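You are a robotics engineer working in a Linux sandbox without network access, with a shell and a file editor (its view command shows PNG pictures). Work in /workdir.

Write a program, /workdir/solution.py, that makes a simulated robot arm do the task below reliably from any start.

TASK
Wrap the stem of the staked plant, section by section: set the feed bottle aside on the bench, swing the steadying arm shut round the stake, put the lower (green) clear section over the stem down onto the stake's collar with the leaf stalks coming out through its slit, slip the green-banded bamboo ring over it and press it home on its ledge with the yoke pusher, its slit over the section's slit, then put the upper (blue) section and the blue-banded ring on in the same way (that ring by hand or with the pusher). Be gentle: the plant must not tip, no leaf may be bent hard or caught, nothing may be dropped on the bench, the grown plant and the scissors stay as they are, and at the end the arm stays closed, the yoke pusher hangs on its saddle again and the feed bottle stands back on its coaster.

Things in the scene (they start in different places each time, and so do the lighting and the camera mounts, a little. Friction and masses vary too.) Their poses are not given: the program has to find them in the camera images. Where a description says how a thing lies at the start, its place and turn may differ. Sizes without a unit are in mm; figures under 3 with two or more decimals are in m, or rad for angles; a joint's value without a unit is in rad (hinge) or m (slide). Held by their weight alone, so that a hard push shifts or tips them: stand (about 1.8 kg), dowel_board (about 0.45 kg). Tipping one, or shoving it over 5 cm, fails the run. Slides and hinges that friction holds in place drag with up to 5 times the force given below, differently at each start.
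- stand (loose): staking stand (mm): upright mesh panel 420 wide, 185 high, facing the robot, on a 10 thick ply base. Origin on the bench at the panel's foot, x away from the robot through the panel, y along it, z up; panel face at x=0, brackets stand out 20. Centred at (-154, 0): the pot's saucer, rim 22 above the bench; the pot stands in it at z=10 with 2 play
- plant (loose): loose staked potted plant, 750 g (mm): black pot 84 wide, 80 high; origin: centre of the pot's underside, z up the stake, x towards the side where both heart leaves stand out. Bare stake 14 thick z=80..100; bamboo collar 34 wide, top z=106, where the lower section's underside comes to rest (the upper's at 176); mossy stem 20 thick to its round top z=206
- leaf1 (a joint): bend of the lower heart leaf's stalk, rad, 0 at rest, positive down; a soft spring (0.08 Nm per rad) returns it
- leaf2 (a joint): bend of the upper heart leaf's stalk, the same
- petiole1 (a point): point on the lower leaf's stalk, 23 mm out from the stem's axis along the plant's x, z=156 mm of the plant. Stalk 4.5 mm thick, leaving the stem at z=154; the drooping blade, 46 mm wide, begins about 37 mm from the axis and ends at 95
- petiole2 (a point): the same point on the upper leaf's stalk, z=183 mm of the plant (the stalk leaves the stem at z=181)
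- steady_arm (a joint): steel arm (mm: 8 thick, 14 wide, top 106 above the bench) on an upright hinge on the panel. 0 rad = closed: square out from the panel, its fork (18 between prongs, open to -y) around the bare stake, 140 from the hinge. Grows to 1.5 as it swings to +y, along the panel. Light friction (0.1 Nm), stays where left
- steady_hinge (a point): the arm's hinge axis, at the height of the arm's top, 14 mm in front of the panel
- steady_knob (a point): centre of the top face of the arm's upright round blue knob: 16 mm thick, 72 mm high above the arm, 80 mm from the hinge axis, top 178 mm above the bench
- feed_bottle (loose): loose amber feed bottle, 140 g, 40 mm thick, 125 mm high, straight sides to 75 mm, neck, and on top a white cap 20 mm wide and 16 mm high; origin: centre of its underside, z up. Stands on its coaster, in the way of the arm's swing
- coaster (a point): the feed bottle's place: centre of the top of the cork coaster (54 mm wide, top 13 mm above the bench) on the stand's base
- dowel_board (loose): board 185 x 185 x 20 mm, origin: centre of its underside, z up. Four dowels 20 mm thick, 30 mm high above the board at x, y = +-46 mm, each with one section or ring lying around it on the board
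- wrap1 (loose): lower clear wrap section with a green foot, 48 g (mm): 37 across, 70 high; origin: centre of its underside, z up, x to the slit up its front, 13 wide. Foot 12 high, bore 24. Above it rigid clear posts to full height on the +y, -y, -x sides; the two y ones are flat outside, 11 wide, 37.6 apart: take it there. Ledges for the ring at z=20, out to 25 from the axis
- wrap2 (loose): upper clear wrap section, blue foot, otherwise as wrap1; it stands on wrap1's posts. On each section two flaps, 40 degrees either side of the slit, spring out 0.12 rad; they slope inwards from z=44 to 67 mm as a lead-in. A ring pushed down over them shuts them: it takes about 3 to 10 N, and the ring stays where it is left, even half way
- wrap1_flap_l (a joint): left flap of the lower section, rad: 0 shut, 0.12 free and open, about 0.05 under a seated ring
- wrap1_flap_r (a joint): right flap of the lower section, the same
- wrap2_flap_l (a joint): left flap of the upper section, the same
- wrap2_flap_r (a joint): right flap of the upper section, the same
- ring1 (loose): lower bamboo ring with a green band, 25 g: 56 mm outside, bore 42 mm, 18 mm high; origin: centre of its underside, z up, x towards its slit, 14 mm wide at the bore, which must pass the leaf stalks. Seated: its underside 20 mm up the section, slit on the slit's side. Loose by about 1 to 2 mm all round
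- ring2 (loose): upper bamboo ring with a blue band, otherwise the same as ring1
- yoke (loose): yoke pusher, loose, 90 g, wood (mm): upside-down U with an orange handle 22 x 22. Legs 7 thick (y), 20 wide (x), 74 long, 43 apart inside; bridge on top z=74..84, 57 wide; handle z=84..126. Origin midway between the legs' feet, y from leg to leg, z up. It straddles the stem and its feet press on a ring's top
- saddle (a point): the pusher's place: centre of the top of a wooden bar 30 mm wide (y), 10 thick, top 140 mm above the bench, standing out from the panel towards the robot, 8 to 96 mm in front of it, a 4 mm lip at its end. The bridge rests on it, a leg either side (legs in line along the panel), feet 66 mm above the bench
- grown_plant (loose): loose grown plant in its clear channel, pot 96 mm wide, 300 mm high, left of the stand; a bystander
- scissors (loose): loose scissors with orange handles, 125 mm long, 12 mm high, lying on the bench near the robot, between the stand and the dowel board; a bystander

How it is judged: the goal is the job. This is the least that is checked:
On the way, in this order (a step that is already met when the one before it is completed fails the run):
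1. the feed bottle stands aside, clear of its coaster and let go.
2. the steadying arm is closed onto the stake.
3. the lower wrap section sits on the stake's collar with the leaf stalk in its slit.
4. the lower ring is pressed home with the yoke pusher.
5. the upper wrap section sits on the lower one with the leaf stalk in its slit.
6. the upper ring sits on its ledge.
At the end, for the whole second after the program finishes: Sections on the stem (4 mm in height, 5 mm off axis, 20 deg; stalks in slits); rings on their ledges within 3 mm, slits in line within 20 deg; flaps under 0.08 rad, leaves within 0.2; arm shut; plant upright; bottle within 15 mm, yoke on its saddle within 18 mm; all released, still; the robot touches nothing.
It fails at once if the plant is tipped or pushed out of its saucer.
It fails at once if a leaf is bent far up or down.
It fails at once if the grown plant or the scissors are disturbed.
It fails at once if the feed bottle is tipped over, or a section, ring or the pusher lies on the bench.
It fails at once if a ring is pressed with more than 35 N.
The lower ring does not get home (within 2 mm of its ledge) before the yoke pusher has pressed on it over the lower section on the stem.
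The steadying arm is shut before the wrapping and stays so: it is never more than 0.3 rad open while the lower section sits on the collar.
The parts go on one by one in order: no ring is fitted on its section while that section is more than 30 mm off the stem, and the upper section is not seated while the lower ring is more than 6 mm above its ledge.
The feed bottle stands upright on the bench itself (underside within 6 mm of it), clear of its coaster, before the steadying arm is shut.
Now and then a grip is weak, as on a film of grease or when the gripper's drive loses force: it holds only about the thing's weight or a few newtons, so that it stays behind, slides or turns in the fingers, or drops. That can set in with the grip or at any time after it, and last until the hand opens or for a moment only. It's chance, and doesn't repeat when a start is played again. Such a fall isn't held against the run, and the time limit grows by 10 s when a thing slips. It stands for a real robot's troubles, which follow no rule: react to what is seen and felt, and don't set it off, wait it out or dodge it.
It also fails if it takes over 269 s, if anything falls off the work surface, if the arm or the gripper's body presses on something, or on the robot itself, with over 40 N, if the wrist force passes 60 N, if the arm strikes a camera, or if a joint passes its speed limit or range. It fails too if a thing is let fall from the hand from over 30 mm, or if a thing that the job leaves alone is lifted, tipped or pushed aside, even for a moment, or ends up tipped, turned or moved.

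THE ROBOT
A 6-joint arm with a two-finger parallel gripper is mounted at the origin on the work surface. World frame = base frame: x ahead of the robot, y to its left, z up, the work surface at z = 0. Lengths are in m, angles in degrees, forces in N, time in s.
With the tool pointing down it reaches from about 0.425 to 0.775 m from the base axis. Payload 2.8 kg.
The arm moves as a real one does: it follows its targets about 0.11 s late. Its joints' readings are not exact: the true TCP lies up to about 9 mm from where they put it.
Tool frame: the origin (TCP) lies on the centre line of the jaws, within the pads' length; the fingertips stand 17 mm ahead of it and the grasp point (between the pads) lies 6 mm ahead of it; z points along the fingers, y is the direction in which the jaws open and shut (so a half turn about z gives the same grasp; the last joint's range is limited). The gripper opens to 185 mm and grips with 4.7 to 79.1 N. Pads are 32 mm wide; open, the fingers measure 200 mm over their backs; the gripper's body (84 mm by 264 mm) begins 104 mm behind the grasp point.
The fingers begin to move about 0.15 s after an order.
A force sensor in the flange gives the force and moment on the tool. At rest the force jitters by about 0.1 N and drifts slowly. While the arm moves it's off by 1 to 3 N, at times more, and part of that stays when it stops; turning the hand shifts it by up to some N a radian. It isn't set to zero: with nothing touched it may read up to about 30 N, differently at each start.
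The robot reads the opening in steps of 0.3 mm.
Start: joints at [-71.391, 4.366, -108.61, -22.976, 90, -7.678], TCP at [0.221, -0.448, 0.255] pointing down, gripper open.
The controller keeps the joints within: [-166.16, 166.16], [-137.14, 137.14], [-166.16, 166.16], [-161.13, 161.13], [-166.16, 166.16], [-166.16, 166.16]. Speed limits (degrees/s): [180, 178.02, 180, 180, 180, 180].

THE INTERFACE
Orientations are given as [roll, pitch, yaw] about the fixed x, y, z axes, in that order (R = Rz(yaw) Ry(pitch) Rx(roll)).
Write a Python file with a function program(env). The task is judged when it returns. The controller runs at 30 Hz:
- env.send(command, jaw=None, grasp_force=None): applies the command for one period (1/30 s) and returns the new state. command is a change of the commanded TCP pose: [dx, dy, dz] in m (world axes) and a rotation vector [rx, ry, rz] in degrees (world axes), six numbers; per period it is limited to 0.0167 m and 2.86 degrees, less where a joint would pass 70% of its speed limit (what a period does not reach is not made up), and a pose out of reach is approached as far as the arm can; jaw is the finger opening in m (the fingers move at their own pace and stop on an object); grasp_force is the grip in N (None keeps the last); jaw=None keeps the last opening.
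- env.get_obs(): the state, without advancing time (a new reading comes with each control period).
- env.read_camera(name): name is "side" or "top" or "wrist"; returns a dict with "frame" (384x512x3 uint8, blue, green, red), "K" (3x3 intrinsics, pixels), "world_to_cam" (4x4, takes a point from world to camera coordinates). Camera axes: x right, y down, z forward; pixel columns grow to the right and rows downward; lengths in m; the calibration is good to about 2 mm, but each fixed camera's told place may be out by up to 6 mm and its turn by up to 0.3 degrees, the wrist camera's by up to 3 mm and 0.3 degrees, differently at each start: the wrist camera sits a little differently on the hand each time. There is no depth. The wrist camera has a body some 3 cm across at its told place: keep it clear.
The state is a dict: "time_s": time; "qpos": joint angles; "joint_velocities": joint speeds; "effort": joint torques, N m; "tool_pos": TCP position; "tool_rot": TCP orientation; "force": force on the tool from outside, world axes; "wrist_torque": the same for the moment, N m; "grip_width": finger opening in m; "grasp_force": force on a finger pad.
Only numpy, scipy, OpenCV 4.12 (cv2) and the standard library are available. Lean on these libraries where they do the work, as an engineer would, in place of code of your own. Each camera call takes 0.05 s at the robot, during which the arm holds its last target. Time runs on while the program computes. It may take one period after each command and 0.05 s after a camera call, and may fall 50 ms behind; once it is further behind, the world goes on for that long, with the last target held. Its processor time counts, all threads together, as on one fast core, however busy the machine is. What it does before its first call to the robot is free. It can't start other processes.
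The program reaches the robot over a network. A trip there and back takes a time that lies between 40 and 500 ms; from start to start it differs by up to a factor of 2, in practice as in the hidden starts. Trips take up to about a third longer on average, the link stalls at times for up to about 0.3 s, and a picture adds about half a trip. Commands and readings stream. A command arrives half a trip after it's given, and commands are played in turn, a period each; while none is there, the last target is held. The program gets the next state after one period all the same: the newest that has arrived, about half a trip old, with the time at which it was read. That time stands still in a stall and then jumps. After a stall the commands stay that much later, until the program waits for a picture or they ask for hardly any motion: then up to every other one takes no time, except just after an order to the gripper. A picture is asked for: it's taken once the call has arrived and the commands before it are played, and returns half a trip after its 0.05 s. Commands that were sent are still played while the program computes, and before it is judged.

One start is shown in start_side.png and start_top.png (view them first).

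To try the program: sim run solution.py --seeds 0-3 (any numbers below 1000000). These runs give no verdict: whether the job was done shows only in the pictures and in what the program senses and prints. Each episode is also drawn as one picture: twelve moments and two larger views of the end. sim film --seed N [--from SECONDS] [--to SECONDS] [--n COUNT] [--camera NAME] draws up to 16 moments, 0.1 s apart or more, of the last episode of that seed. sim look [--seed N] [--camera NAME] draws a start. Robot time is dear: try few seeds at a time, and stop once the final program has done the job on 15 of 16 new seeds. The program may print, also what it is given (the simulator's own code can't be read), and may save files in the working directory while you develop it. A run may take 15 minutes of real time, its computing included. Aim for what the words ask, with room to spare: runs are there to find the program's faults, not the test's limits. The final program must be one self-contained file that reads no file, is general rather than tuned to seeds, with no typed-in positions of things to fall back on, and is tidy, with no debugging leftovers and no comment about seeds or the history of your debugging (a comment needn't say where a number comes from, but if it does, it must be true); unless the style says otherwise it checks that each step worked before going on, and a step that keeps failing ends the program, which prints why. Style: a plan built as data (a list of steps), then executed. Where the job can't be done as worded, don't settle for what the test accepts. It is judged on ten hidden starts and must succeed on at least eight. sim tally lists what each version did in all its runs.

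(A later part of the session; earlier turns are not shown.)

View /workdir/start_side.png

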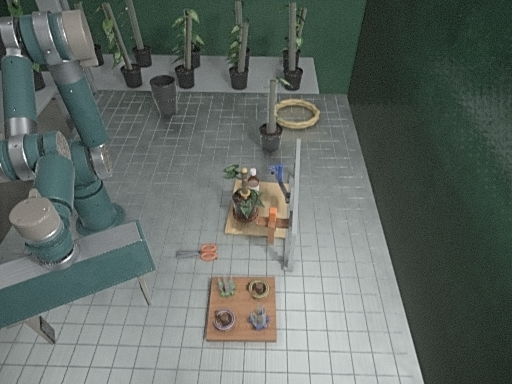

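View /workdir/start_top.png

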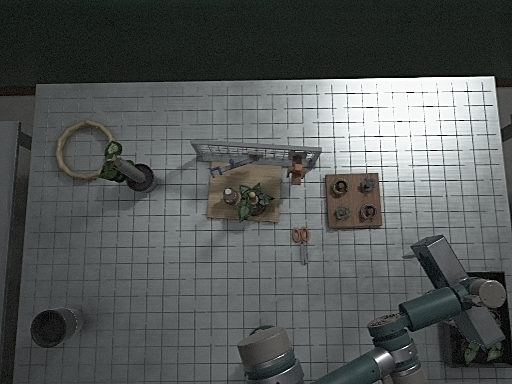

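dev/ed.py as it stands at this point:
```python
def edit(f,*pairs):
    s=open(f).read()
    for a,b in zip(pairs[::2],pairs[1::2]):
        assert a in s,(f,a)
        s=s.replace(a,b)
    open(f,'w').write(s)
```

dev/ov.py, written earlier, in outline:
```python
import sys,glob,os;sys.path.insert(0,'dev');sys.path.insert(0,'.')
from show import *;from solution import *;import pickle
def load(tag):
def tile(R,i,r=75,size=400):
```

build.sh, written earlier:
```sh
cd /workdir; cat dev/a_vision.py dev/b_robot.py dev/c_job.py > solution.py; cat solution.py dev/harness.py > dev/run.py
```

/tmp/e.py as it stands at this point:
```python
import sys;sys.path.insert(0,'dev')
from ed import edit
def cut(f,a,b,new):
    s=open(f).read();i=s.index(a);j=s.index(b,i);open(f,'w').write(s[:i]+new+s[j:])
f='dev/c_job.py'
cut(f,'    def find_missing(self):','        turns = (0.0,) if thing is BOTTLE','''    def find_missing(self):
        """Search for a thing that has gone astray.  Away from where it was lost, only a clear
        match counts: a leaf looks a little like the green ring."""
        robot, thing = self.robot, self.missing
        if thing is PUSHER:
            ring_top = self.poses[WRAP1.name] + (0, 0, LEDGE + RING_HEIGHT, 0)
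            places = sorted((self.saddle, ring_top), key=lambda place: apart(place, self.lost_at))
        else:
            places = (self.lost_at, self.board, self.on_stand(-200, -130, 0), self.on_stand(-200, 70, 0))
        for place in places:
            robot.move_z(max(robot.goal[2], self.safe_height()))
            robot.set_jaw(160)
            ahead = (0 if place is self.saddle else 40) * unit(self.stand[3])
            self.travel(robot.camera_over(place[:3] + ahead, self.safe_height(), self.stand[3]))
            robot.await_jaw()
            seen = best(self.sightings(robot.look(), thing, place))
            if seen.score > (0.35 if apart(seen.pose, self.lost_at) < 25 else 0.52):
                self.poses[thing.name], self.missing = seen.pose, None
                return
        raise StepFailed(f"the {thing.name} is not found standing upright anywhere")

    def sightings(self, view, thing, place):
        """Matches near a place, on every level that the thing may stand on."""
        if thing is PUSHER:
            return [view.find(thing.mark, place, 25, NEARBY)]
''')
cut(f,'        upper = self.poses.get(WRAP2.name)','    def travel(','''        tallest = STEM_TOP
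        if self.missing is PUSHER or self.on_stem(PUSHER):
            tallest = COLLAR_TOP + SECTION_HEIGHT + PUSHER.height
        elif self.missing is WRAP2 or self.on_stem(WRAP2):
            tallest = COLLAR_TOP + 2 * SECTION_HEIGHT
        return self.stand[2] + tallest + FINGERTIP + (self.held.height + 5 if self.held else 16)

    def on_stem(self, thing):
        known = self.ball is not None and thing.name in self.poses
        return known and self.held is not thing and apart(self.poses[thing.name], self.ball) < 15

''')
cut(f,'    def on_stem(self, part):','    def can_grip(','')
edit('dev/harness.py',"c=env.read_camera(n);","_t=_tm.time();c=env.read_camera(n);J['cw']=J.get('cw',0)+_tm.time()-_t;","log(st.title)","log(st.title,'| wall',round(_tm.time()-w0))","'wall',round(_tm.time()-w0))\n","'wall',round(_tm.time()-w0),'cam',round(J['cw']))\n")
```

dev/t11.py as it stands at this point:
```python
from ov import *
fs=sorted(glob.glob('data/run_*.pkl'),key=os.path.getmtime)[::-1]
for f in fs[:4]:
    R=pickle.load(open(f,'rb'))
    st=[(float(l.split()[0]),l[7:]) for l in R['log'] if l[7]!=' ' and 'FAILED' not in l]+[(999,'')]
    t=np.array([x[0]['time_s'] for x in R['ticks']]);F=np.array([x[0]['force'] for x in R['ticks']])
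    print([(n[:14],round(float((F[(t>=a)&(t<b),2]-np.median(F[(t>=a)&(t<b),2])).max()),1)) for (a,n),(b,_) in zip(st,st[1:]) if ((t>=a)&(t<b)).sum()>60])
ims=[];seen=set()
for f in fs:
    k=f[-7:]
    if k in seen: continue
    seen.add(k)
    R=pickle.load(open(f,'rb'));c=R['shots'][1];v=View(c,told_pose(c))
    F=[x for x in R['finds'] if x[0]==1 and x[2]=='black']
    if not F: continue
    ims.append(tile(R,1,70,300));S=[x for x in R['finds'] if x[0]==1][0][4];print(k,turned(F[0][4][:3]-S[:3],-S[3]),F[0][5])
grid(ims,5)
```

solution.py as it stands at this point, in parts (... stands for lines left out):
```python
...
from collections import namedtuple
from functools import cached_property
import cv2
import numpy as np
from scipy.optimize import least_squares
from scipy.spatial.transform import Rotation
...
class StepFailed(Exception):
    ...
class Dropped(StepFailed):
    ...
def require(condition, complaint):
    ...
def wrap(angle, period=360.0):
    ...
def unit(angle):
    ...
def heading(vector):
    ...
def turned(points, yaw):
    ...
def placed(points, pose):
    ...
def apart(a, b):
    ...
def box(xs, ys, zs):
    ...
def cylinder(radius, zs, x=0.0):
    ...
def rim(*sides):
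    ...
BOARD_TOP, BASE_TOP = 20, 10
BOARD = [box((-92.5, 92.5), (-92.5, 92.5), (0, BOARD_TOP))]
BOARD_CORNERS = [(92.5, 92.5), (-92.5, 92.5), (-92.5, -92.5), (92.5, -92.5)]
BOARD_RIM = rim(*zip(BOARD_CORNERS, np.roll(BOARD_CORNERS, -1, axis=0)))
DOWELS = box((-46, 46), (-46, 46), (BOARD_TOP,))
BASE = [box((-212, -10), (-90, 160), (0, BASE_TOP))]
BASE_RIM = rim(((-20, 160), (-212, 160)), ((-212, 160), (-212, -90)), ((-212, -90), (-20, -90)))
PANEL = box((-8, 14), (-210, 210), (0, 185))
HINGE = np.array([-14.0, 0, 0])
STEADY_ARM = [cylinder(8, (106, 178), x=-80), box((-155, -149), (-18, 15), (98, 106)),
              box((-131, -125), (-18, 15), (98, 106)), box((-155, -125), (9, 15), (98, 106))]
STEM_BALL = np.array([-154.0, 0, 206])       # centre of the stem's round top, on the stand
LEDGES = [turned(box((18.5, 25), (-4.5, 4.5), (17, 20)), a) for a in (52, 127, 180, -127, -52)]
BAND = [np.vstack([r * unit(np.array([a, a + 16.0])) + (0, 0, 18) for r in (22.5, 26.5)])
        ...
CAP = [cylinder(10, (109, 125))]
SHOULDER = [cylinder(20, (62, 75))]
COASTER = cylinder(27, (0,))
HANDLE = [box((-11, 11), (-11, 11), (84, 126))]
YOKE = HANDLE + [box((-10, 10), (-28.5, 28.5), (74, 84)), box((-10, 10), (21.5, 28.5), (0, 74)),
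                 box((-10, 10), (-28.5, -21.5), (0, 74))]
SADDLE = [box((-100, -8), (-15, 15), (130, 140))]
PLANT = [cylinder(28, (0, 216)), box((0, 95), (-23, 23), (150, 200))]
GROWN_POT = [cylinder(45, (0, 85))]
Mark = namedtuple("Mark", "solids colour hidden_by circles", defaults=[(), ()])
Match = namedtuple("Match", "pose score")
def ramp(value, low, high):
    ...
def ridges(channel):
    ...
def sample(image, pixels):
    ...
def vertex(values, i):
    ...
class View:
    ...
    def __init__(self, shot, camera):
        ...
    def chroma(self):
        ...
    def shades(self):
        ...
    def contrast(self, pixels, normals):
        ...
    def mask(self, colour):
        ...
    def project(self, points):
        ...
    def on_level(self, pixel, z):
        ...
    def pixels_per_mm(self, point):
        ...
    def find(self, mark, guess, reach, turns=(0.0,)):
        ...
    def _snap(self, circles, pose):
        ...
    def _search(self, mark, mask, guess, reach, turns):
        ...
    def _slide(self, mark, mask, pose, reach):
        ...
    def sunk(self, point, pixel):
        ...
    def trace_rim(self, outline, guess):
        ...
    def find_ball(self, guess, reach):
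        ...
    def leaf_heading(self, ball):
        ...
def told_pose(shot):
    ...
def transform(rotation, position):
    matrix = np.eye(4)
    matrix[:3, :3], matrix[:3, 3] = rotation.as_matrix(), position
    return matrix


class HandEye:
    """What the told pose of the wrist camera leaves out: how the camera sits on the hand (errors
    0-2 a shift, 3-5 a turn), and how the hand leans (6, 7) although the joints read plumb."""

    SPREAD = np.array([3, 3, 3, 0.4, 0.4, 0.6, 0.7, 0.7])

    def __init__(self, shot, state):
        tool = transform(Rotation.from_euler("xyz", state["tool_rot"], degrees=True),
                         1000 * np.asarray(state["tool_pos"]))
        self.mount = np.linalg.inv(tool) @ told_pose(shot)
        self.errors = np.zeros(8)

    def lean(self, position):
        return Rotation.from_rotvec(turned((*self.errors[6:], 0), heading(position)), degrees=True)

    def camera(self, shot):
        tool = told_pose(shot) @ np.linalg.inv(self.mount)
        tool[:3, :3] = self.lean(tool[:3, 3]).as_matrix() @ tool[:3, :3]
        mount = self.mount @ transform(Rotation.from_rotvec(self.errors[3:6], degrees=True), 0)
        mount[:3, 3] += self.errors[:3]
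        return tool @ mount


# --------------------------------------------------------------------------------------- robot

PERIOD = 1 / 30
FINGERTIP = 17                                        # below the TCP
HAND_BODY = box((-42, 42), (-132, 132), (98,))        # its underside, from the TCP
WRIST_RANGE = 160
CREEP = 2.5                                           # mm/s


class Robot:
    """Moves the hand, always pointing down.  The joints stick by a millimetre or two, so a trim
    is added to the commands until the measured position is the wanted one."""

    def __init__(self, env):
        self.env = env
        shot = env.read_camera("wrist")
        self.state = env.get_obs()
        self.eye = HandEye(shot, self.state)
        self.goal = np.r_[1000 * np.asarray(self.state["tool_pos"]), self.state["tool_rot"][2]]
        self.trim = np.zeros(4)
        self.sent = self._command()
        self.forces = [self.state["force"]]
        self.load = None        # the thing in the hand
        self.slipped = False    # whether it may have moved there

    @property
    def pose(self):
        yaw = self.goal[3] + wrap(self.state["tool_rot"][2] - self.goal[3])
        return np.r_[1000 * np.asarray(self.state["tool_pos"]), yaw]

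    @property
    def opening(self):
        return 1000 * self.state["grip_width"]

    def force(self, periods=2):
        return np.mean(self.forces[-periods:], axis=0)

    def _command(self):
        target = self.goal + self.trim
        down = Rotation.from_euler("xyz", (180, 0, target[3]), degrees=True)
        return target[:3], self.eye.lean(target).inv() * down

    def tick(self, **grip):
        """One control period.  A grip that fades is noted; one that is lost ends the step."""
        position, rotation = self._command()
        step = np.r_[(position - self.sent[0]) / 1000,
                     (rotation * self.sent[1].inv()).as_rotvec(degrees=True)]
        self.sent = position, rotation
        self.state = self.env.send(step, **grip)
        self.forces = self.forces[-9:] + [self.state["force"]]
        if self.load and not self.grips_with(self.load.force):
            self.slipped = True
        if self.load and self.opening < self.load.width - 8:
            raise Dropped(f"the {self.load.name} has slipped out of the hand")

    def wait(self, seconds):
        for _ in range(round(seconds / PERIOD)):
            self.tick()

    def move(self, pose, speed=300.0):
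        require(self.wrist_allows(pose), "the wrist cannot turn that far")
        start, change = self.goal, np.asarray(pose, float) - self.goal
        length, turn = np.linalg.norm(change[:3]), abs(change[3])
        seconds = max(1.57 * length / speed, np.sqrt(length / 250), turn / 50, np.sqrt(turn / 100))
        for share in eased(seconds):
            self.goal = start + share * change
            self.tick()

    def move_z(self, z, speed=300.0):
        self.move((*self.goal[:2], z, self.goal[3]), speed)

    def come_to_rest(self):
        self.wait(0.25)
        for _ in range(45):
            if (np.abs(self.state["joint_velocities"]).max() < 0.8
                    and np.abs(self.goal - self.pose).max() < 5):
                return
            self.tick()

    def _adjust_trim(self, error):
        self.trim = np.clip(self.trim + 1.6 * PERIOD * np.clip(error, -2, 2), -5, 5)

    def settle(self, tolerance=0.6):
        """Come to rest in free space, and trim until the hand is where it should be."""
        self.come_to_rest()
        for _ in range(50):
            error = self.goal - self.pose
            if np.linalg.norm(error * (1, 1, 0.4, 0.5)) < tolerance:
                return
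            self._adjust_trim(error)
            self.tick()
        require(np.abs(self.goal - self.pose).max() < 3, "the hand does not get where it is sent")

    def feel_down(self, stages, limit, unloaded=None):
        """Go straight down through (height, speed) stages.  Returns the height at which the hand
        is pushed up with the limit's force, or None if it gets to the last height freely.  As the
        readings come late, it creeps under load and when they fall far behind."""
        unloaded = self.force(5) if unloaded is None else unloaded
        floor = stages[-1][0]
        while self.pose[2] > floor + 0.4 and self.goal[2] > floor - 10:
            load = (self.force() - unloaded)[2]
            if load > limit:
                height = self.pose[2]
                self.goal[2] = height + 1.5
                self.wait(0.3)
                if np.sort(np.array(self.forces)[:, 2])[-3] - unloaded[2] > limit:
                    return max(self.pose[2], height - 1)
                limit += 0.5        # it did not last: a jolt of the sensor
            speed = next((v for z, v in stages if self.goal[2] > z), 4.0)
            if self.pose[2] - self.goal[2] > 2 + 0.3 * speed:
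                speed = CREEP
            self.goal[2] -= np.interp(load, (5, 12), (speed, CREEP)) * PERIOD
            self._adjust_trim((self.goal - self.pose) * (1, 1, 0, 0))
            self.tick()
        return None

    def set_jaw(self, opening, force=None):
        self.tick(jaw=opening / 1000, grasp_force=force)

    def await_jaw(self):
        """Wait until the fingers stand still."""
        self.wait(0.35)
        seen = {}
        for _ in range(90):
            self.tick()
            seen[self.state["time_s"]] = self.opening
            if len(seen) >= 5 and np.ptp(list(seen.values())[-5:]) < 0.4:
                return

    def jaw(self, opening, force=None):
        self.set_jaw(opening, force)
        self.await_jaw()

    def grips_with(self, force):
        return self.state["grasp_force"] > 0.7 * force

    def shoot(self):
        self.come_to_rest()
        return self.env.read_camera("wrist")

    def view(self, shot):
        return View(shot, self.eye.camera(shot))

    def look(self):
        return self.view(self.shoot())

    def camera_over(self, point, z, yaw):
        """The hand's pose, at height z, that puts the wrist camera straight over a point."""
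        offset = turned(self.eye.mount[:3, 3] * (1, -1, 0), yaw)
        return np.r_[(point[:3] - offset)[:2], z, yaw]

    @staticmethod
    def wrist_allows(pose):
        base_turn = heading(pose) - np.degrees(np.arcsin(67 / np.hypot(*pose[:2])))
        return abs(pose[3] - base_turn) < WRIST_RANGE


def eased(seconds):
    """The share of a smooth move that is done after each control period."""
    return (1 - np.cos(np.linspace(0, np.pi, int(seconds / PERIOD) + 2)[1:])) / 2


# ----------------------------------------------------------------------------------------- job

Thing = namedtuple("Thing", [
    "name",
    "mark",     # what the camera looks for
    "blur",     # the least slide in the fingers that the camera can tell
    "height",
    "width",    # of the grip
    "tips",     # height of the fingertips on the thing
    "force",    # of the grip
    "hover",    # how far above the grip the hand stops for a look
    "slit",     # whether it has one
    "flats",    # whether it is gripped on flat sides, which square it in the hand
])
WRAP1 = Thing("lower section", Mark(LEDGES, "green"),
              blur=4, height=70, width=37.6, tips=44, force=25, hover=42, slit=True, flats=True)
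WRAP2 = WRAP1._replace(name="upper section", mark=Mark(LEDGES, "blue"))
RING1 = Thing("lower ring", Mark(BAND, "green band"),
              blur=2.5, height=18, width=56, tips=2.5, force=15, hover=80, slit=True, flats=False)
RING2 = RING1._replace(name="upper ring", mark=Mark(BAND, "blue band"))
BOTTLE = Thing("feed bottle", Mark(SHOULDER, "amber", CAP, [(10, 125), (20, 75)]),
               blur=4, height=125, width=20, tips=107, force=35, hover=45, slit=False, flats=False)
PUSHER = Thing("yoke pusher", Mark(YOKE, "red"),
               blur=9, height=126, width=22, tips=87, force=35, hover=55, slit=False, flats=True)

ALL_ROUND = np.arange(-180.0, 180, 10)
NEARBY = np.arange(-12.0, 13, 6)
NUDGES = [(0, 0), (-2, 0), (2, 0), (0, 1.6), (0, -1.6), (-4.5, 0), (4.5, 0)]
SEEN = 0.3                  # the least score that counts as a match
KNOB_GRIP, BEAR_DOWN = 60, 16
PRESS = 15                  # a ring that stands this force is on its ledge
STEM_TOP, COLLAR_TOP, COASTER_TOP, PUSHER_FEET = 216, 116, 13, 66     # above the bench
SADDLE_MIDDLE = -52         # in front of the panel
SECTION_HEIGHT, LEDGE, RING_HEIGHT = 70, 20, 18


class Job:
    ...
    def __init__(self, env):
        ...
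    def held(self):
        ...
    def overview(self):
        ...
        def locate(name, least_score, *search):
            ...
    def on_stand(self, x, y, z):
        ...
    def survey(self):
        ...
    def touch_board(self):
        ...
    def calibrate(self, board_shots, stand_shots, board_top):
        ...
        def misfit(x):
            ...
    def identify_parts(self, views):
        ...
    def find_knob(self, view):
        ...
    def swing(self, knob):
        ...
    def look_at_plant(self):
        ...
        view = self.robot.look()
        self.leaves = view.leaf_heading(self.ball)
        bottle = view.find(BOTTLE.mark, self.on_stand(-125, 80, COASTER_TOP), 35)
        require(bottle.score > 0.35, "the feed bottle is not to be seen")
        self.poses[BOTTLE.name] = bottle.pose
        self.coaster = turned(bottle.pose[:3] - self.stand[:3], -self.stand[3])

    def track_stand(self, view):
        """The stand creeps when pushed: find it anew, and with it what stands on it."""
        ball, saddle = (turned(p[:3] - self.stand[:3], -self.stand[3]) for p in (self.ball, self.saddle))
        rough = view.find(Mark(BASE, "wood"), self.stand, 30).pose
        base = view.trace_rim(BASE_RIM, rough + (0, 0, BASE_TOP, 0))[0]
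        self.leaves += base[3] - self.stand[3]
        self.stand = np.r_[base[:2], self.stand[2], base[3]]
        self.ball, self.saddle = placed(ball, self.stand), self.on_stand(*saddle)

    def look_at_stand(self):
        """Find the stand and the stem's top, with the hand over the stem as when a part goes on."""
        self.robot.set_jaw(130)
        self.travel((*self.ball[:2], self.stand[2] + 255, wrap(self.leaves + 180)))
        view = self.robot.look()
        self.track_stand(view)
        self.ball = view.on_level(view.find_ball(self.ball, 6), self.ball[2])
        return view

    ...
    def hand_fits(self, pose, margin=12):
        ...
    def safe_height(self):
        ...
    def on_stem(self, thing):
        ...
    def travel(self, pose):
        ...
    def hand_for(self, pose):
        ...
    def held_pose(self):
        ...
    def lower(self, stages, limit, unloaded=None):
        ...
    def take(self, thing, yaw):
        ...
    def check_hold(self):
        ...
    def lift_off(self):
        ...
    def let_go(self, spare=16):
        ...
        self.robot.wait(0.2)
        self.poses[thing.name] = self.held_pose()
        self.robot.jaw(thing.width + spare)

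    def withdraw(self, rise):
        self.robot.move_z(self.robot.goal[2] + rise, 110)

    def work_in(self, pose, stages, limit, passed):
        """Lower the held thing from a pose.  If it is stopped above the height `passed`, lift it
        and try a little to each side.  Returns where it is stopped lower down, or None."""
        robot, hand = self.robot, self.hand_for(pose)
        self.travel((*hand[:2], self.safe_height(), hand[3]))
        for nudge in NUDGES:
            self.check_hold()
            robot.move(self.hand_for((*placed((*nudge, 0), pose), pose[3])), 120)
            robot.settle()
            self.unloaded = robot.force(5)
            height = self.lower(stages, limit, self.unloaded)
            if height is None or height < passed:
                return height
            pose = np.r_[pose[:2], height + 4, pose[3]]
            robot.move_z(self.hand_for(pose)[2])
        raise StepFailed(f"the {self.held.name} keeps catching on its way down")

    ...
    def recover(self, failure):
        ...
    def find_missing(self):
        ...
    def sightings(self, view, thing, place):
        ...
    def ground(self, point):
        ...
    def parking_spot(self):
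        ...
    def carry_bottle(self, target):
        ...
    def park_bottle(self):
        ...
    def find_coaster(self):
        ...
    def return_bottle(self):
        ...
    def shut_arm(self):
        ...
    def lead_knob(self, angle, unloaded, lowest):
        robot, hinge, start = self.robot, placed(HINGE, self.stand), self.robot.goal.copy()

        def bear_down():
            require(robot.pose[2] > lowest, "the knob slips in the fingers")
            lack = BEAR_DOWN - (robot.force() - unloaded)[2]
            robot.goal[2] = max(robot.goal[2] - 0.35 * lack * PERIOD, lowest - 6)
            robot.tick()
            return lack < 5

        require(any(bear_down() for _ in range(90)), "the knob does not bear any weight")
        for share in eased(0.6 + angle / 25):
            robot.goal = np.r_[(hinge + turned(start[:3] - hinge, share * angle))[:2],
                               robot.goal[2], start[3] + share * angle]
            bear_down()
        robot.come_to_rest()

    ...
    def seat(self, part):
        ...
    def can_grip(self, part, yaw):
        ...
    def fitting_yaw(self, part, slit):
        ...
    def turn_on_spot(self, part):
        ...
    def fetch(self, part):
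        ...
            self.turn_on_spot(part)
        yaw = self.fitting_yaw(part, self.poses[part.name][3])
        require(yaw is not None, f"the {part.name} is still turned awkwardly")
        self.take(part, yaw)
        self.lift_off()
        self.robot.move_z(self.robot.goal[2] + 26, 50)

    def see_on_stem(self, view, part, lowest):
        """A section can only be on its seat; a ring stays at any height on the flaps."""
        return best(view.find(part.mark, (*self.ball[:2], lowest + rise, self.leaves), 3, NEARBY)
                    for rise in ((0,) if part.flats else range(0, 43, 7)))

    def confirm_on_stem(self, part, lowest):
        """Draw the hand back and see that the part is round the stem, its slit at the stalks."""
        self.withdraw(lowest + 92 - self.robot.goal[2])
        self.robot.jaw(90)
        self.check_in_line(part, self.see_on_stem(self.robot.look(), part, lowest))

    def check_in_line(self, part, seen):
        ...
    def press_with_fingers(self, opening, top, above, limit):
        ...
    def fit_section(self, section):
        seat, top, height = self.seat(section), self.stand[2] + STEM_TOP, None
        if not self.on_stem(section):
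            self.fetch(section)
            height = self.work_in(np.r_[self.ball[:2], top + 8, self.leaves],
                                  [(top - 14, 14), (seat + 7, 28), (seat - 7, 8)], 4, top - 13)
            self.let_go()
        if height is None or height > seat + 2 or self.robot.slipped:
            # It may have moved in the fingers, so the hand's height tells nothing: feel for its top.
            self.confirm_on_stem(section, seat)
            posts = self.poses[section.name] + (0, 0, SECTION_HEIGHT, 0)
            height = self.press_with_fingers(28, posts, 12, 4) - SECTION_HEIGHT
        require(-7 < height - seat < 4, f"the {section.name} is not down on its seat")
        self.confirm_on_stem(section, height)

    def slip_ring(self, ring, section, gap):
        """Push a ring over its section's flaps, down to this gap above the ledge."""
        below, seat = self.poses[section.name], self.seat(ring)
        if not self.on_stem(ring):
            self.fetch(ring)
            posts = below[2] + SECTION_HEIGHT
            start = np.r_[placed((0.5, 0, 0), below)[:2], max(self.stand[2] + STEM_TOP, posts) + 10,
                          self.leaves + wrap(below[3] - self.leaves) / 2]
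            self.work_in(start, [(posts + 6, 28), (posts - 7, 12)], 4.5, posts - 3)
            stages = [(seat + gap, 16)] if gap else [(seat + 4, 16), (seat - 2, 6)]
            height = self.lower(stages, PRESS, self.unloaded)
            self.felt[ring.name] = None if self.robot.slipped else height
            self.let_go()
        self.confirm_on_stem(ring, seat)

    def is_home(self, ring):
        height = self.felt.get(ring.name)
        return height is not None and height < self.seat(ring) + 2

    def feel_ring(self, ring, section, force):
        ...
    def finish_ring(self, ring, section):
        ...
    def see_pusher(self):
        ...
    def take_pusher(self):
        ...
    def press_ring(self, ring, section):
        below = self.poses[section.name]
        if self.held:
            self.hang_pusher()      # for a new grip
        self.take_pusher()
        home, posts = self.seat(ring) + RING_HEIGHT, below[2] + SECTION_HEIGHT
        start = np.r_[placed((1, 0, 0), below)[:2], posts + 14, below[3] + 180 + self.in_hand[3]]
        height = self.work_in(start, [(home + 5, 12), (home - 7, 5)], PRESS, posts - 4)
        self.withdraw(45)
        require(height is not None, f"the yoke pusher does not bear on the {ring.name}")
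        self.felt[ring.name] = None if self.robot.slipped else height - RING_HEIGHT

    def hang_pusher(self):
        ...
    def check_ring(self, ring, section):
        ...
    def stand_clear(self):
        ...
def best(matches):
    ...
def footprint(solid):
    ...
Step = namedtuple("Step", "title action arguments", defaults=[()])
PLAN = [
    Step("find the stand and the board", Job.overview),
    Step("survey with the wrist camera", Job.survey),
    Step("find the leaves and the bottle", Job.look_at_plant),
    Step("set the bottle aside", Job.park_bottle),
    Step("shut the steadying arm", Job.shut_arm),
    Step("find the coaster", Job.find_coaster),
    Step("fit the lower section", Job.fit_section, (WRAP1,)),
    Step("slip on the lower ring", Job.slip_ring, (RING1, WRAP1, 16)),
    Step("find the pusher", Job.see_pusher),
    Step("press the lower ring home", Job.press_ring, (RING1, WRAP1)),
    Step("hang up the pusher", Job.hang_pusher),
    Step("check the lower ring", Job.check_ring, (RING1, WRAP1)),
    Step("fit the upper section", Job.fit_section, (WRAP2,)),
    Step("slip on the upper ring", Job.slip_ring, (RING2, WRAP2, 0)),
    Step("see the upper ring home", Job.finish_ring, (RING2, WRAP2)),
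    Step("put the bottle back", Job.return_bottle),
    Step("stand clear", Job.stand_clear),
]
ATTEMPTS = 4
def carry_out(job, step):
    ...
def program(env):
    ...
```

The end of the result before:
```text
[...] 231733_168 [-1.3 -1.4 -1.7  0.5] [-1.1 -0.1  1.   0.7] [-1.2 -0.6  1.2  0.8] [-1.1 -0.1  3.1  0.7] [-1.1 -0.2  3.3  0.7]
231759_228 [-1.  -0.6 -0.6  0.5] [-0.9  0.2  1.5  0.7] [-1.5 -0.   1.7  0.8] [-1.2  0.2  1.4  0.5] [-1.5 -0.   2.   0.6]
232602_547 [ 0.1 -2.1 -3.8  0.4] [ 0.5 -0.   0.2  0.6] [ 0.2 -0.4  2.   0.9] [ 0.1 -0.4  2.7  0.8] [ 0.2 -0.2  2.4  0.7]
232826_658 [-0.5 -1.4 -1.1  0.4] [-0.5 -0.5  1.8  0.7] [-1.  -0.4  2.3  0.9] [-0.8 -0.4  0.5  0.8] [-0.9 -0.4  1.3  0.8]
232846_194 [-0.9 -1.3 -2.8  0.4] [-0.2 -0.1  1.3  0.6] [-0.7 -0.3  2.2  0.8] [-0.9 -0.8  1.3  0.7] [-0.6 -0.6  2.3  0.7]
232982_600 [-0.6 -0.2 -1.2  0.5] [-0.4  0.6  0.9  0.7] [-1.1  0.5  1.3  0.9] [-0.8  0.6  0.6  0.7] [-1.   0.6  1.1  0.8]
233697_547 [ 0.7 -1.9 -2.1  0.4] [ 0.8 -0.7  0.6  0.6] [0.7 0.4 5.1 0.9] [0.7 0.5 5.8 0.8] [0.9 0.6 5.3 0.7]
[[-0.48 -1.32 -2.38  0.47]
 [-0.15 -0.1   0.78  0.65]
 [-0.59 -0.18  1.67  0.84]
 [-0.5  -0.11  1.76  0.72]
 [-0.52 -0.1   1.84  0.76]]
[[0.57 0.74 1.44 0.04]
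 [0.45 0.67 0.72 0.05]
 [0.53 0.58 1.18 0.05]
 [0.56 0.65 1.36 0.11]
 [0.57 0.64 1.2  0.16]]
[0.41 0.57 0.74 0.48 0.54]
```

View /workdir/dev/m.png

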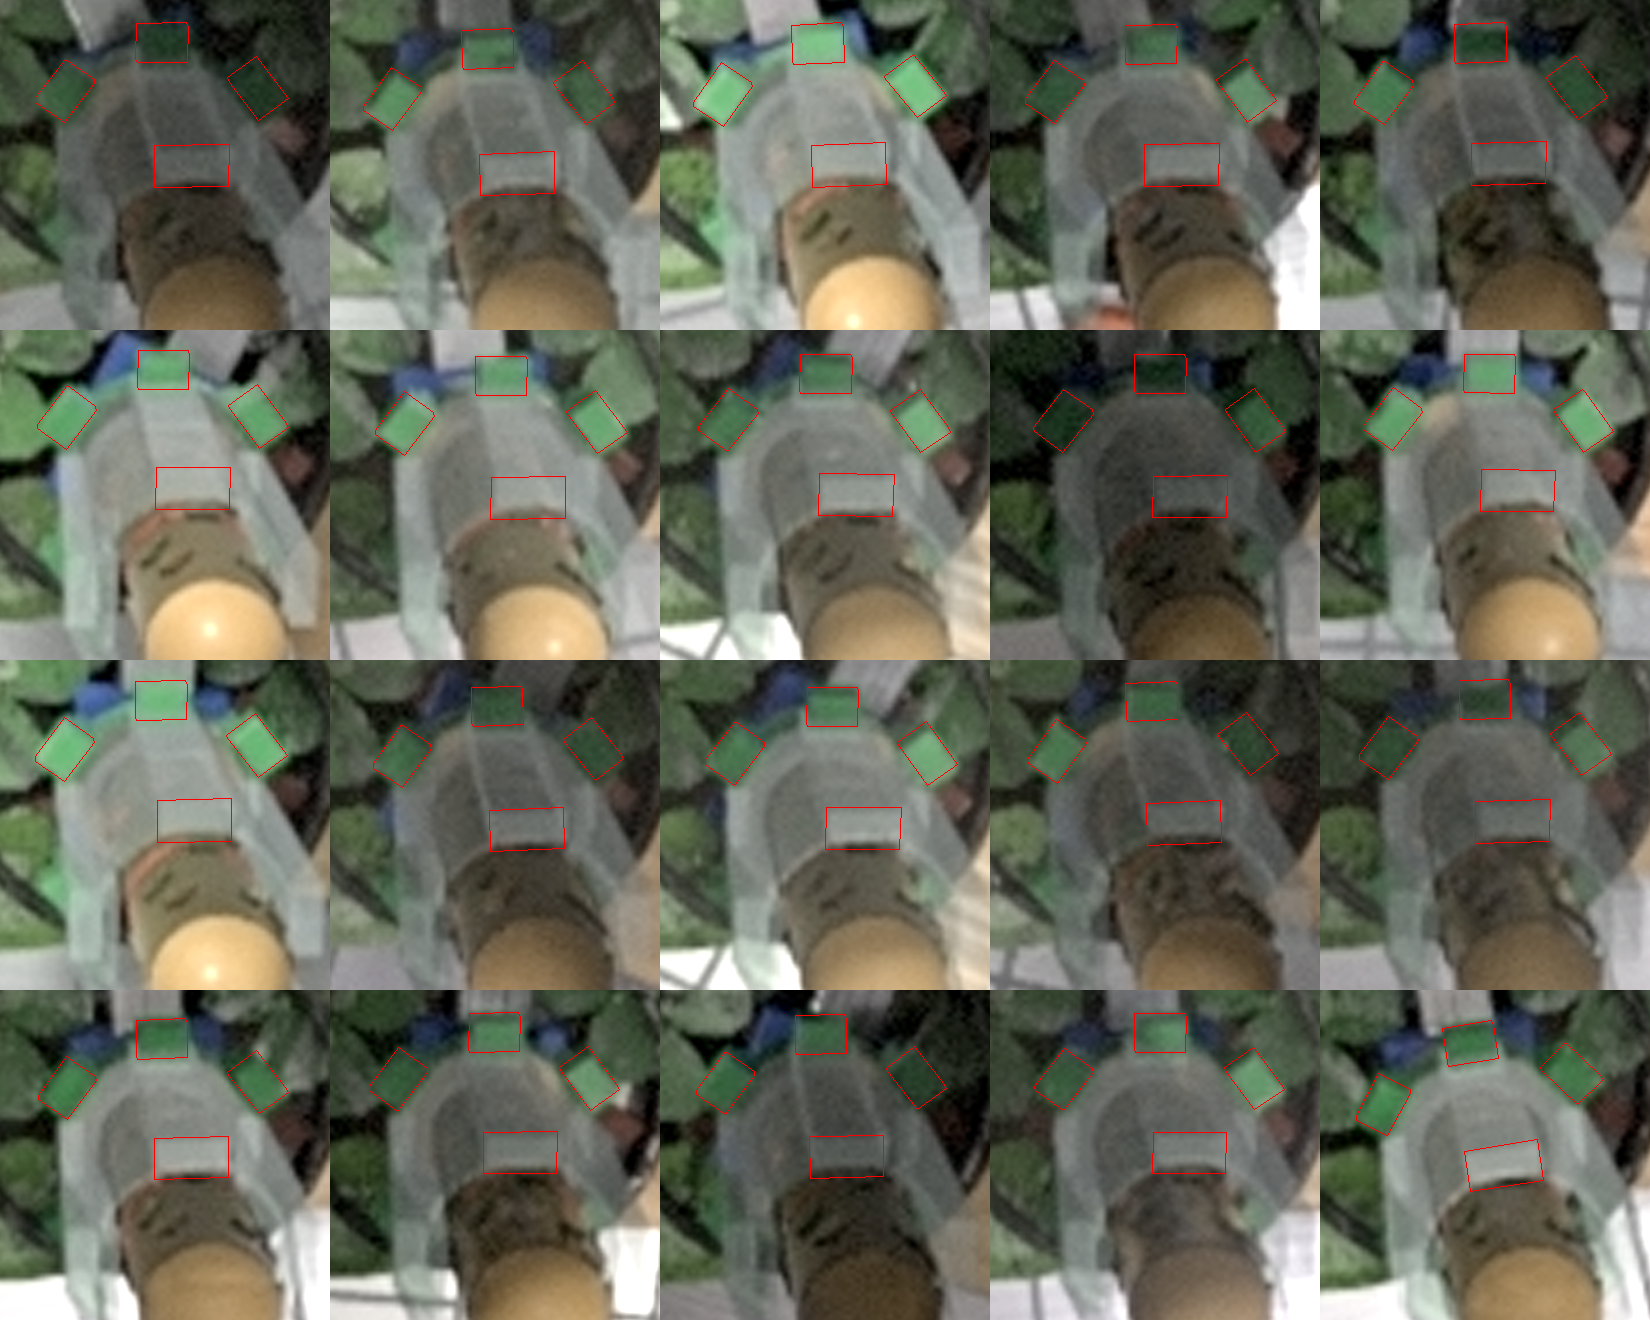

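```bash
cd /workdir && cut -c1-110 data/run_232826_658.txt | awk '!($2=="find" && $3==p){print} {p=$3}'; for f in $(ls -t data/*.txt | head -12); do echo $f $(grep -E "track_stand" $f | tail -1 | awk '{print $(NF-1)}') $(grep -E "lower \[2[01].*, 1[23].*, 1[01]|lower \[1[56].*, 1[45]|press_with" $f | sed 's/xyerr.*//'); done
```

```text
   0.1 find the stand and the board
   0.3    find #1 wood [638.1 -13.7   0.    1.3] d [101.7 -35.8   0.    1.3] 0.85
   0.3 survey with the wrist camera
  20.3    calibrate [0.69, -0.45, -3.49, -0.1, -0.07, -0.92, -0.29, 0.7] board [ 447.8 -361.4    5.9  -15. ] s
  20.3    identify_parts [ 392.  -394.9   25.9  164.6] [ 414.3 -304.    25.9 -164.8] [ 480.6 -419.3   25.9  11
  20.3    find #5 blue [627.7 -17.8   8.  -58.8] d [  0.1   0.4   0.  -59.9] 0.75
  20.3    find_knob [-53.2  70.    0. ] 80.23 swing 60.79
  20.3 find the leaves and the bottle
  22.7    find #9 amber [518.2  60.9  21.    1. ] d [ 3.   1.1 -0.   0. ] 0.83537096
  22.7 set the bottle aside
  24.3    find #10 amber [519.   59.2  21.    1. ] d [ 0.8 -1.7  0.   0. ] 0.71752304
  26.7    take feed bottle [  -0.4   -0.  -123.7   90. ] 19.17
  31.6    lower [13.0, 3.0] 7.92 xyerr [-0.2  0.1]
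  33.5    find #11 amber [486.8 184.7   8.    1. ] d [-1.1  0.4 -0.   0. ] 0.85065323
  33.5 shut the steadying arm
  40.5    find #12 wood [640.1 -16.9   8.    1. ] d [-1.5  1.  -0.   0. ] 0.69
  40.5    track_stand [642.2 -17.4   8.    1. ]
  42.5    find #13 wood [640.7 -16.7   8.    1. ] d [-1.5  0.7 -0.   0. ] 0.75
  42.5    track_stand [642.9 -17.6   8.    1. ]
  44.4    find #14 wood [641.  -16.8   8.    1. ] d [-1.9  0.7 -0.   0. ] 0.83
  44.4    track_stand [642.4 -17.6   8.    1. ]
  48.8    find #15 wood [640.9 -17.    8.    1. ] d [-1.5  0.6 -0.   0. ] 0.84
  48.8    track_stand [642.3 -17.6   8.    1.1]
  48.8    look_at_stand [642.3 -17.6   8.    1.1] [-153.8    0.1  206. ] leaves 183.44
  48.8    find #15 blue [629.9 -19.3   8.    0.6] d [ 1.6 -1.4  0.  -0.5] 0.32
  48.8    find_knob [-93.5   0.7   0. ] 79.46 swing 0.53
  48.8 find the coaster
  49.3    find #16 wood [641.  -16.8   8.    1.1] d [-1.3  0.8 -0.   0. ] 0.85
  49.3    track_stand [642.4 -17.7   8.    1.1]
  49.3    look_at_stand [642.4 -17.7   8.    1.1] [-154.   -0.  206.] leaves 183.42
  49.3    find #16 cork [504.9  59.4  21.    1.1] d [-13.9  -1.5   0.    0. ] 0.46
  49.3 fit the lower section
  52.8    find #17 green [ 392.9 -395.8   25.9  164.7] d [ 0.8 -0.9  0.   0.1] 0.78
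  55.5    find #18 green [ 393.3 -395.9   25.9  164.8] d [ 0.4 -0.1  0.   0.1] 0.65
  55.5    take lower section [   0.4    0.   -60.1 -180. ] 37.38
  56.3    find #19 green [ 392.8 -395.4   34.1 -195.3] d [0. 0. 0. 0.] 0.67
  60.7    find #20 green [ 488.2  -20.6  255.5 -176.5] d [ 0.5 -0.1  0.   0. ] 0.62
  68.0    lower [210.0, 131.0, 117.0] 121.55 xyerr [2.  0.4]
  70.5    find #21 green [488.9 -19.3 121.6 182.3] d [ 0.5  1.4  0.  -1.1] 0.43
  70.5 slip on the lower ring
  73.9    find #22 green band [ 415.7 -305.3   25.9 -166.2] d [ 1.3 -1.3  0.  -1.3] 0.83
  77.4    find #23 green band [ 416.  -305.    25.9 -164. ] d [0.3 0.3 0.  2.1] 0.53
  77.4    take lower ring [   0.1   -0.   -18.2 -177.9] 55.90
  78.2    find #24 green band [ 415.3 -304.5   34.  -164. ] d [ 0.3 -0.4 -0.   0. ] 0.54
  82.1    find #25 green band [ 487.5  -19.1  245.3 -177.1] d [ 0.1 -0.5  0.   0. ] 0.98
  86.5    lower [197.6, 184.6] None xyerr [-0.1  0.6]
  88.7    lower [157.6] None xyerr [-0.1 -0.8]
  91.4    find #26 green band [483.2 -20.6 141.6 165.4] d [ -5.2   0.1   0.  -18. ] 0.36
  91.4 find the pusher
  93.2    find #27 red [ 580.8 -156.8   74.    -1.4] d [ 1.5 -8.   0.  -2.5] 0.73
  93.2 press the lower ring home
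  94.7    find #28 red [ 579.7 -157.1   74.    -1.4] d [-1.1 -0.3  0.   0. ] 0.67
  97.6    take yoke pusher [   0.1    0.  -103.     0. ] 21.77
 101.0    find #29 red [488.  -20.1 269.6   2.3] d [-0.  -0.7  0.   0. ] 0.56
 107.5    lower [164.6, 152.6] 161.08 xyerr [0.5 0.5]
 108.2 hang up the pusher
 110.0    find #30 red [ 591.9 -159.2  268.6    1. ] d [-0.1 -1.5  0.   0. ] 0.44
 116.1    lower [142.0, 84.0, 65.0] 74.07 xyerr [ 1.1 -0.4]
 117.8    find #31 red [ 595.6 -156.5   74.     1.1] d [2.5 0.  0.  0. ] 0.59
 117.8 check the lower ring
 119.6    find #32 wood [641.  -16.9   8.    1.1] d [-1.4  0.8 -0.   0. ] 0.84
 119.6    track_stand [642.3 -17.6   8.    1.1]
 119.6    look_at_stand [642.3 -17.6   8.    1.1] [-153.6   -0.3  206. ] leaves 183.45
 119.6    find #32 green band [487.2 -18.6 141.6 185.5] d [-1.5  2.4  0.   2. ] 0.63
 119.6 fit the upper section
 123.0    find #33 blue [ 480.9 -418.9   25.9  109.8] d [ 0.4  0.3  0.  -0.9] 0.75
 125.7    find #34 blue [ 481.6 -419.2   25.9  109.8] d [ 0.7 -0.2  0.  -0. ] 0.54
 125.7    take upper section [  0.8  -0.  -60.2 180. ] 37.38
 126.5    find #35 blue [ 480.9 -418.6   33.9  109.8] d [-0.1  0.  -0.   0. ] 0.56
 131.0    find #36 blue [489.2 -21.2 255.7 183.4] d [ 0.3 -0.2  0.   0. ] 0.70
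 135.4    lower [210.0, 198.6, 184.6] 190.85 xyerr [ 0.8 -0.8]
 137.6    find #37 blue [488.7 -21.7 190.8 183.7] d [-0.  -0.6 -0.   0.3] 0.82
 137.6 slip on the upper ring
 141.2    find #38 blue band [ 503.6 -328.6   25.9  149.7] d [-0.3 -0.1  0.   0.2] 0.97
 144.5    find #39 blue band [ 503.9 -329.4   25.9  149.9] d [ 0.3 -0.8  0.   0.3] 0.94
 144.5    take upper ring [   0.6   -0.   -18.6 -179.7] 55.90
 145.4    find #40 blue band [ 503.2 -328.8   33.6 -210.1] d [ 0.  -0.8  0.   0. ] 0.92
 149.6    find #41 blue band [ 488.2  -22.3  285.3 -176.4] d [ 0.1 -0.6  0.   0. ] 0.92
 151.7    lower [266.8, 253.8] None xyerr [-0.1  0.3]
 155.7    lower [214.8, 208.8] 211.08 xyerr [0.7 0.4]
 158.4    find #42 blue band [487.4 -21.6 210.8 184.4] d [-1.3 -0.5  0.   0.9] 0.89
 158.4 see the upper ring home
 158.4 put the bottle back
 161.7    find #43 amber [486.9 184.7   8.    1. ] d [ 0.1 -0.   0.   0. ] 0.8620652
 164.1    take feed bottle [   0.2   -0.  -123.    89.9] 19.17
 169.0    lower [26.0, 16.0] 20.80 xyerr [ 1.9 -0.2]
 170.9    find #44 amber [504.2  61.2  21.    1.1] d [-0.6  1.8  0.   0. ] 0.734032
 170.9 stand clear
 172.1    find #45 blue [628.8 -19.9   8.    0.5] d [ 0.5 -2.   0.  -0.6] 0.41
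 172.1    find_knob [-95.1   0.2   0. ] 81.09 swing 0.13
data/run_233697_547.txt 8.7 70.3 lower [210.7, 131.7, 117.7] None 76.8 press_with_fingers [509.5 118.8 194.7 164.5] 191.72 115.4 lower [164.7, 152.7] 204.17 119.4 lower [164.7, 152.7] 204.71 123.0 lower [164.7, 152.7] 203.62 127.3 lower [164.7, 152.7] 193.69 130.2 lower [164.7, 152.7] 193.70 133.5 lower [164.7, 152.7] 193.55 137.2 lower [164.7, 152.7] 193.65
data/run_232982_600.txt 8.3 68.5 lower [210.3, 131.3, 117.3] 121.45 106.5 lower [164.5, 152.5] 161.43 173.9 press_with_fingers [509.4 51.6 230.1 173.6] 229.65
data/run_232846_194.txt 8.3 74.4 lower [210.3, 131.3, 117.3] 121.32 115.4 lower [164.3, 152.3] 161.27
data/run_232826_658.txt 8. 68.0 lower [210.0, 131.0, 117.0] 121.55 107.5 lower [164.6, 152.6] 161.08
data/run_232602_547.txt 8.7 70.5 lower [210.7, 131.7, 117.7] 121.53
data/run_231759_228.txt 8.8 78.5 lower [210.8, 131.8, 117.8] 121.01 117.4 lower [164.0, 152.0] 162.06 134.8 press_with_fingers [513.5 76.9 159. 169.6] 159.61 158.5 press_with_fingers [512.8 77.1 261. 170.3] 261.78
data/run_231733_168.txt 8.3 76.2 lower [210.3, 131.3, 117.3] 120.76 114.2 lower [163.8, 151.8] 161.32 131.8 press_with_fingers [494.9 22.3 158.8 191.8] 159.41
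data/run_231717_165.txt 8.4 68.1 lower [210.4, 131.4, 117.4] 120.88 108.6 lower [163.9, 151.9] 161.50 125.7 press_with_fingers [492.6 46.6 158.9 203.4] 159.46
data/run_231667_386.txt 8.2 72.8 lower [210.2, 131.2, 117.2] 121.49 111.4 lower [164.5, 152.5] 161.48
data/run_224509_579.txt 8.4 66.2 lower [210.4, 129.4, 117.4] 121.84 113.7 lower [164.8, 152.8] 161.38
data/run_223891_992.txt 8.4 69.3 lower [210.4, 129.4, 117.4] 122.07 110.2 lower [165.1, 153.1] 165.58 134.0 lower [165.1, 153.1] 161.56
data/run_223877_168.txt
```

```bash
cd /workdir && cat > /tmp/e.py <<'E'
import sys;sys.path.insert(0,'dev')
from ed import edit
def cut(f,a,b,new):
    s=open(f).read();i=s.index(a);j=s.index(b,i);open(f,'w').write(s[:i]+new+s[j:])
f='dev/c_job.py'
cut(f,'    def see_on_stem(','    def confirm_on_stem','''    def see_on_stem(self, view, part, lowest):
        """A section can only be on its seat, where the stem hides its two front ledges.  A ring
        stays at any height on the flaps."""
        mark, rises = (part.mark._replace(solids=LEDGES[1:-1]), (0,)) if part.flats else (part.mark, range(0, 43, 7))
        return best(view.find(mark, (*self.ball[:2], lowest + rise, self.leaves), 3, NEARBY) for rise in rises)

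''')
edit(f,'''(-4.5, 0), (4.5, 0)]
''','''(-4.5, 0), (4.5, 0)]
RING_NUDGES = [(0, 0), (1.3, 0), (0.5, 1.2), (0.5, -1.2), (-1.3, 0), (2.6, 0), (-2.6, 0)]
''','def work_in(self, pose, stages, limit, passed):','def work_in(self, pose, stages, limit, passed, nudges=NUDGES):','for nudge in NUDGES:','for nudge in nudges:',
'[(posts + 6, 28), (posts - 7, 12)], 4.5, posts - 3)','[(posts + 6, 28), (posts - 8, 12)], 4, posts - 7, RING_NUDGES)',
'(seat + 7, 28), (seat - 7, 8)]','(seat + 7, 34), (seat - 7, 8)]',
'''        start = np.r_[placed((1, 0, 0), below)[:2], posts + 14, below[3] + 180 + self.in_hand[3]]
''','''        clear = max(posts + 14, self.poses[ring.name][2] + RING_HEIGHT + 20)
        start = np.r_[placed((1, 0, 0), below)[:2], clear, below[3] + 180 + self.in_hand[3]]
''','''        self.felt[ring.name] = None if self.robot.slipped else height - RING_HEIGHT
''','''        # The pusher's height goes by the stand, which was only seen; the board was touched.
        height += self.board[2] - self.stand[2]
        self.felt[ring.name] = None if self.robot.slipped else height - RING_HEIGHT
''','height < self.seat(ring) + 2','height < self.seat(ring) + 1.5')
f='dev/b_robot.py'
cut(f,'    def move(self','        for share in eased','''    def move(self, pose, speed=430.0):
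        """A straight, smooth move, which is gentler with something in the hand."""
        require(self.wrist_allows(pose), "the wrist cannot turn that far")
        start, change = self.goal, np.asarray(pose, float) - self.goal
        length, turn = np.linalg.norm(change[:3]), abs(change[3])
        wrist_turn = abs(self.wrist_angle(pose) - self.wrist_angle(start))
        speed, briskness = (min(speed, 300), 250) if self.load else (speed, 380)
        seconds = max(1.57 * length / speed, np.sqrt(length / briskness),
                      turn / 50, wrist_turn / 62, np.sqrt(turn / 100))
''')
edit(f,'def move_z(self, z, speed=300.0)','def move_z(self, z, speed=430.0)')
cut(f,'    @staticmethod\n    def wrist_allows','\n\ndef eased','''    @staticmethod
    def wrist_angle(pose):
        base_turn = heading(pose) - np.degrees(np.arcsin(67 / np.hypot(*pose[:2])))
        return pose[3] - base_turn

    def wrist_allows(self, pose):
        return abs(self.wrist_angle(pose)) < WRIST_RANGE
''')
E
python3 /tmp/e.py; sh dev/build.sh; python3 -m pyflakes solution.py; awk 'length>120' solution.py
cat > dev/t16.py <<'E'
from ov import *
for f in sorted(glob.glob('data/run_*.pkl'),key=os.path.getmtime)[-25:]:
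    R=pickle.load(open(f,'rb'))
    S=[x for x in R['finds'] if x[2]=='blue' and len(x[1])==5 and 100<x[3][2]<200]
    if not S: continue
    i,_,_,g,p,s=S[-1];q=View(R['shots'][i],R['shots'][i]['cam']).find(Mark(LEDGES[1:-1],'blue'),g,3,NEARBY)
    print(np.r_[turned(q.pose[:3]-p[:3],-g[3])[:2],q.pose[3]-p[3]],round(q.score,2),end='; ')
E
python3 dev/t16.py
cat dev/run.py dev/inject.py > dev/run_inject.py; sim run dev/run_inject.py --seeds 200; sed -n '/fit the lower/,$p' $(ls -t data/*.txt|head -1) | cut -c1-120
```

```text
[0.1 0.3 0.9] 0.91; [-0.   0.3  0.9] 0.92; [0.1 0.6 1.2] 0.86; [0.  0.1 0.2] 0.92; [0.1 0.4 1. ] 0.95; [0.2 0.8 1.7] 0.84; [0.1 0.3 0.5] 0.92; [0.1 0.2 0.9] 0.84; [0.1 0.2 0.3] 0.93; [0.  0.2 0.5] 0.96; [0.2 0.6 1.4] 0.89; [0.  0.3 0.4] 0.89; [-0.   0.2  0.3] 0.92; [-0.   0.3  0.7] 0.92; [0.1 0.1 0.4] 0.82; [0.1 0.2 0.5] 0.94; [0.2 0.8 2. ] 0.93; [-0.   0.2  0.5] 0.95; seed 200: ran (143.14 s, 1.22 s of it while the program computed)
  peaks (forces smoothed over 0.04 s; joint_speed as a share of its limit): {'wrist_N': 26.76, 'joint_speed': 0.54}
  printed:
    Attempt 1 to slip on the lower ring: the lower ring slips in the fingers.
    Attempt 1 to press the lower ring home: the yoke pusher has slipped out of the hand.
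    The stem is wrapped.
    tag 234432_547 t 141.15 wall 481 cam 49
seed 200 drawn, picture: /workdir/pics/film_39_200.png
1 run
  48.3 fit the lower section | wall 156
  51.2    find #17 green [ 588.7 -299.9   26.7 -134.7] d [-0.8 -0.2  0.  -3.2] 0.72
  53.9    find #18 green [ 589.  -299.1   26.7 -135.7] d [ 0.3  0.8  0.  -1. ] 0.53
  53.9    take lower section [  0.8   0.  -60.  180. ] 37.38
  54.7    find #19 green [ 588.3 -299.1   34.2  225.3] d [-0.2 -0.2 -0.   0. ] 0.53
  59.3    find #20 green [508.6 117.5 257.8 169.9] d [0.3 0.3 0.  0. ] 0.52
  66.1    lower [210.9, 131.9, 117.9] 121.53 xyerr [ 1.8 -0.2]
  68.3    find #21 green [509.  116.6 121.5 170. ] d [ 0.4 -0.7  0.   0.2] 0.57
  68.3 slip on the lower ring | wall 229
  71.8    find #22 green band [ 495.2 -394.3   26.7  127.9] d [0.6 0.5 0.  0.6] 1.03
  75.1    find #23 green band [ 496.  -394.7   26.7  128.4] d [ 0.8 -0.4  0.   0.5] 0.80
  75.1    take lower ring [   0.9   -0.   -18.4 -179.5] 55.90
  75.7    GRIP lower ring 6.25 z 47.93
  75.8    GRIP lower ring 2.01 z 49.52
  75.9    find #24 green band [ 495.5 -394.2   33.9 -231.6] d [ 0.6 -0.8 -0.   0. ] 0.81
  77.3    lower [26.7] 29.23 xyerr [ 1.8 -1.7]
  78.1 FAILED the lower ring slips in the fingers
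  79.3 slip on the lower ring | wall 271
  80.0    find #25 green band [ 494.7 -395.    26.7  126.1] d [-0.5 -0.7  0.  -1.8] 1.04
  83.2    find #26 green band [ 495.4 -395.4   26.7  126.7] d [ 0.7 -0.4  0.   0.6] 0.82
  83.2    take lower ring [   0.8   -0.   -18.5 -179.4] 55.90
  84.1    find #27 green band [ 494.3 -394.3   34.  -233.3] d [-0.  -0.2  0.   0. ] 0.81
  89.2    find #28 green band [ 508.8  116.5  246.1 -190.1] d [-0.  -0.5  0.   0. ] 0.88
  92.9    lower [197.5, 183.5] None xyerr [ 0.1 -0.5]
  94.8    lower [157.5] None xyerr [-0.6  0.7]
  97.4    find #29 green band [503.7 115.6 141.5 166.4] d [-4.9 -1.7  0.  -3.4] 0.48
  97.4    find #29 green band [505.2 116.  148.5 166.5] d [-3.4 -1.3  0.  -3.3] 0.67
  97.4    find #29 green band [507.1 116.3 155.5 166.4] d [-1.5 -1.   0.  -3.4] 0.81
  97.4    find #29 green band [509.2 116.6 162.5 167. ] d [ 0.6 -0.7  0.  -2.8] 0.78
  97.4    find #29 green band [511.2 116.8 169.5 166.6] d [ 2.6 -0.4  0.  -3.2] 0.58
  97.4    find #29 green band [512.8 117.4 176.5 170.4] d [4.2 0.1 0.  0.6] 0.34
  97.4    find #29 green band [515.4 120.6 183.5 151.8] d [  6.8   3.3   0.  -18. ] 0.29
  97.4 find the pusher | wall 342
  99.1    find #30 red [585.7 -23.2  74.9  -8.3] d [ 0.2  4.1  0.  -3.8] 0.70
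  99.1 press the lower ring home | wall 349
 100.4    find #31 red [585.3 -21.6  74.9  -8.3] d [-0.4  1.6  0.   0. ] 0.90
 103.3    take yoke pusher [   0.1   -0.  -101.5    0. ] 21.77
 106.6    find #32 red [507.2 115.8 271.7 -10. ] d [-0.6 -0.8  0.   0. ] 0.43
 112.8    lower [164.5, 152.5] 162.35 xyerr [ 0.6 -0.3]
 114.3 FAILED the yoke pusher has slipped out of the hand
 117.2    find #33 red [507.5 116.  159.5 170.3] d [-1.5 -0.6  0.   0.3] 0.85
 117.2 press the lower ring home | wall 416
 118.5    find #34 red [508.1 115.6 159.5 170.3] d [ 0.6 -0.4  0.   0. ] 0.89
 121.1    take yoke pusher [  -0.3    0.  -102.5  180. ] 21.77
 122.6    find #35 red [509.4 114.7 269.2 169.9] d [ 1.3 -0.8  0.   0. ] 0.47
 129.6    lower [164.5, 152.5] 159.28 xyerr [0.7 0.3]
 130.3 hang up the pusher | wall 452
 132.1    find #36 red [596.9 -23.8 270.1 175.5] d [-1.8 -0.6  0.   0. ] 0.38
 137.9    lower [142.9, 84.9, 65.9] 71.94 xyerr [ 1.  -0.3]
 139.6    find #37 red [600.4 -24.7  74.9  -4.5] d [ 0.8 -0.5  0.   0. ] 0.64
 139.6 check the lower ring | wall 473
 141.2    find #38 wood [660.3 105.2   8.9  -4.5] d [-1.8  0.2  0.   0. ] 0.79
 141.2    track_stand [662.2 105.1   8.9  -4.5]
 141.2    look_at_stand [662.2 105.1   8.9  -4.5] [-154.   -0.  206.] leaves 169.87
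 141.2    find #38 green band [506.5 116.  141.5 167.6] d [-2.1 -1.1  0.  -2.3] 0.58
 141.2    find #38 green band [508.2 116.1 148.5 166.3] d [-0.4 -1.   0.  -3.6] 0.58
 141.2    find #38 green band [509.9 116.2 155.5 165.9] d [ 1.3 -0.9  0.  -4. ] 0.50
 141.2    find #38 green band [511.5 116.1 162.5 164.9] d [ 2.9 -1.   0.  -4.9] 0.38
 141.2    find #38 green band [513.1 114.9 169.5 160.2] d [ 4.5 -2.2  0.  -9.7] 0.28
 141.2    find #38 green band [514.5 120.4 176.5 151.9] d [  6.    3.3   0.  -18. ] 0.25
 141.2    find #38 green band [516.4 120.7 183.5 151.9] d [  7.8   3.6   0.  -18. ] 0.26
```

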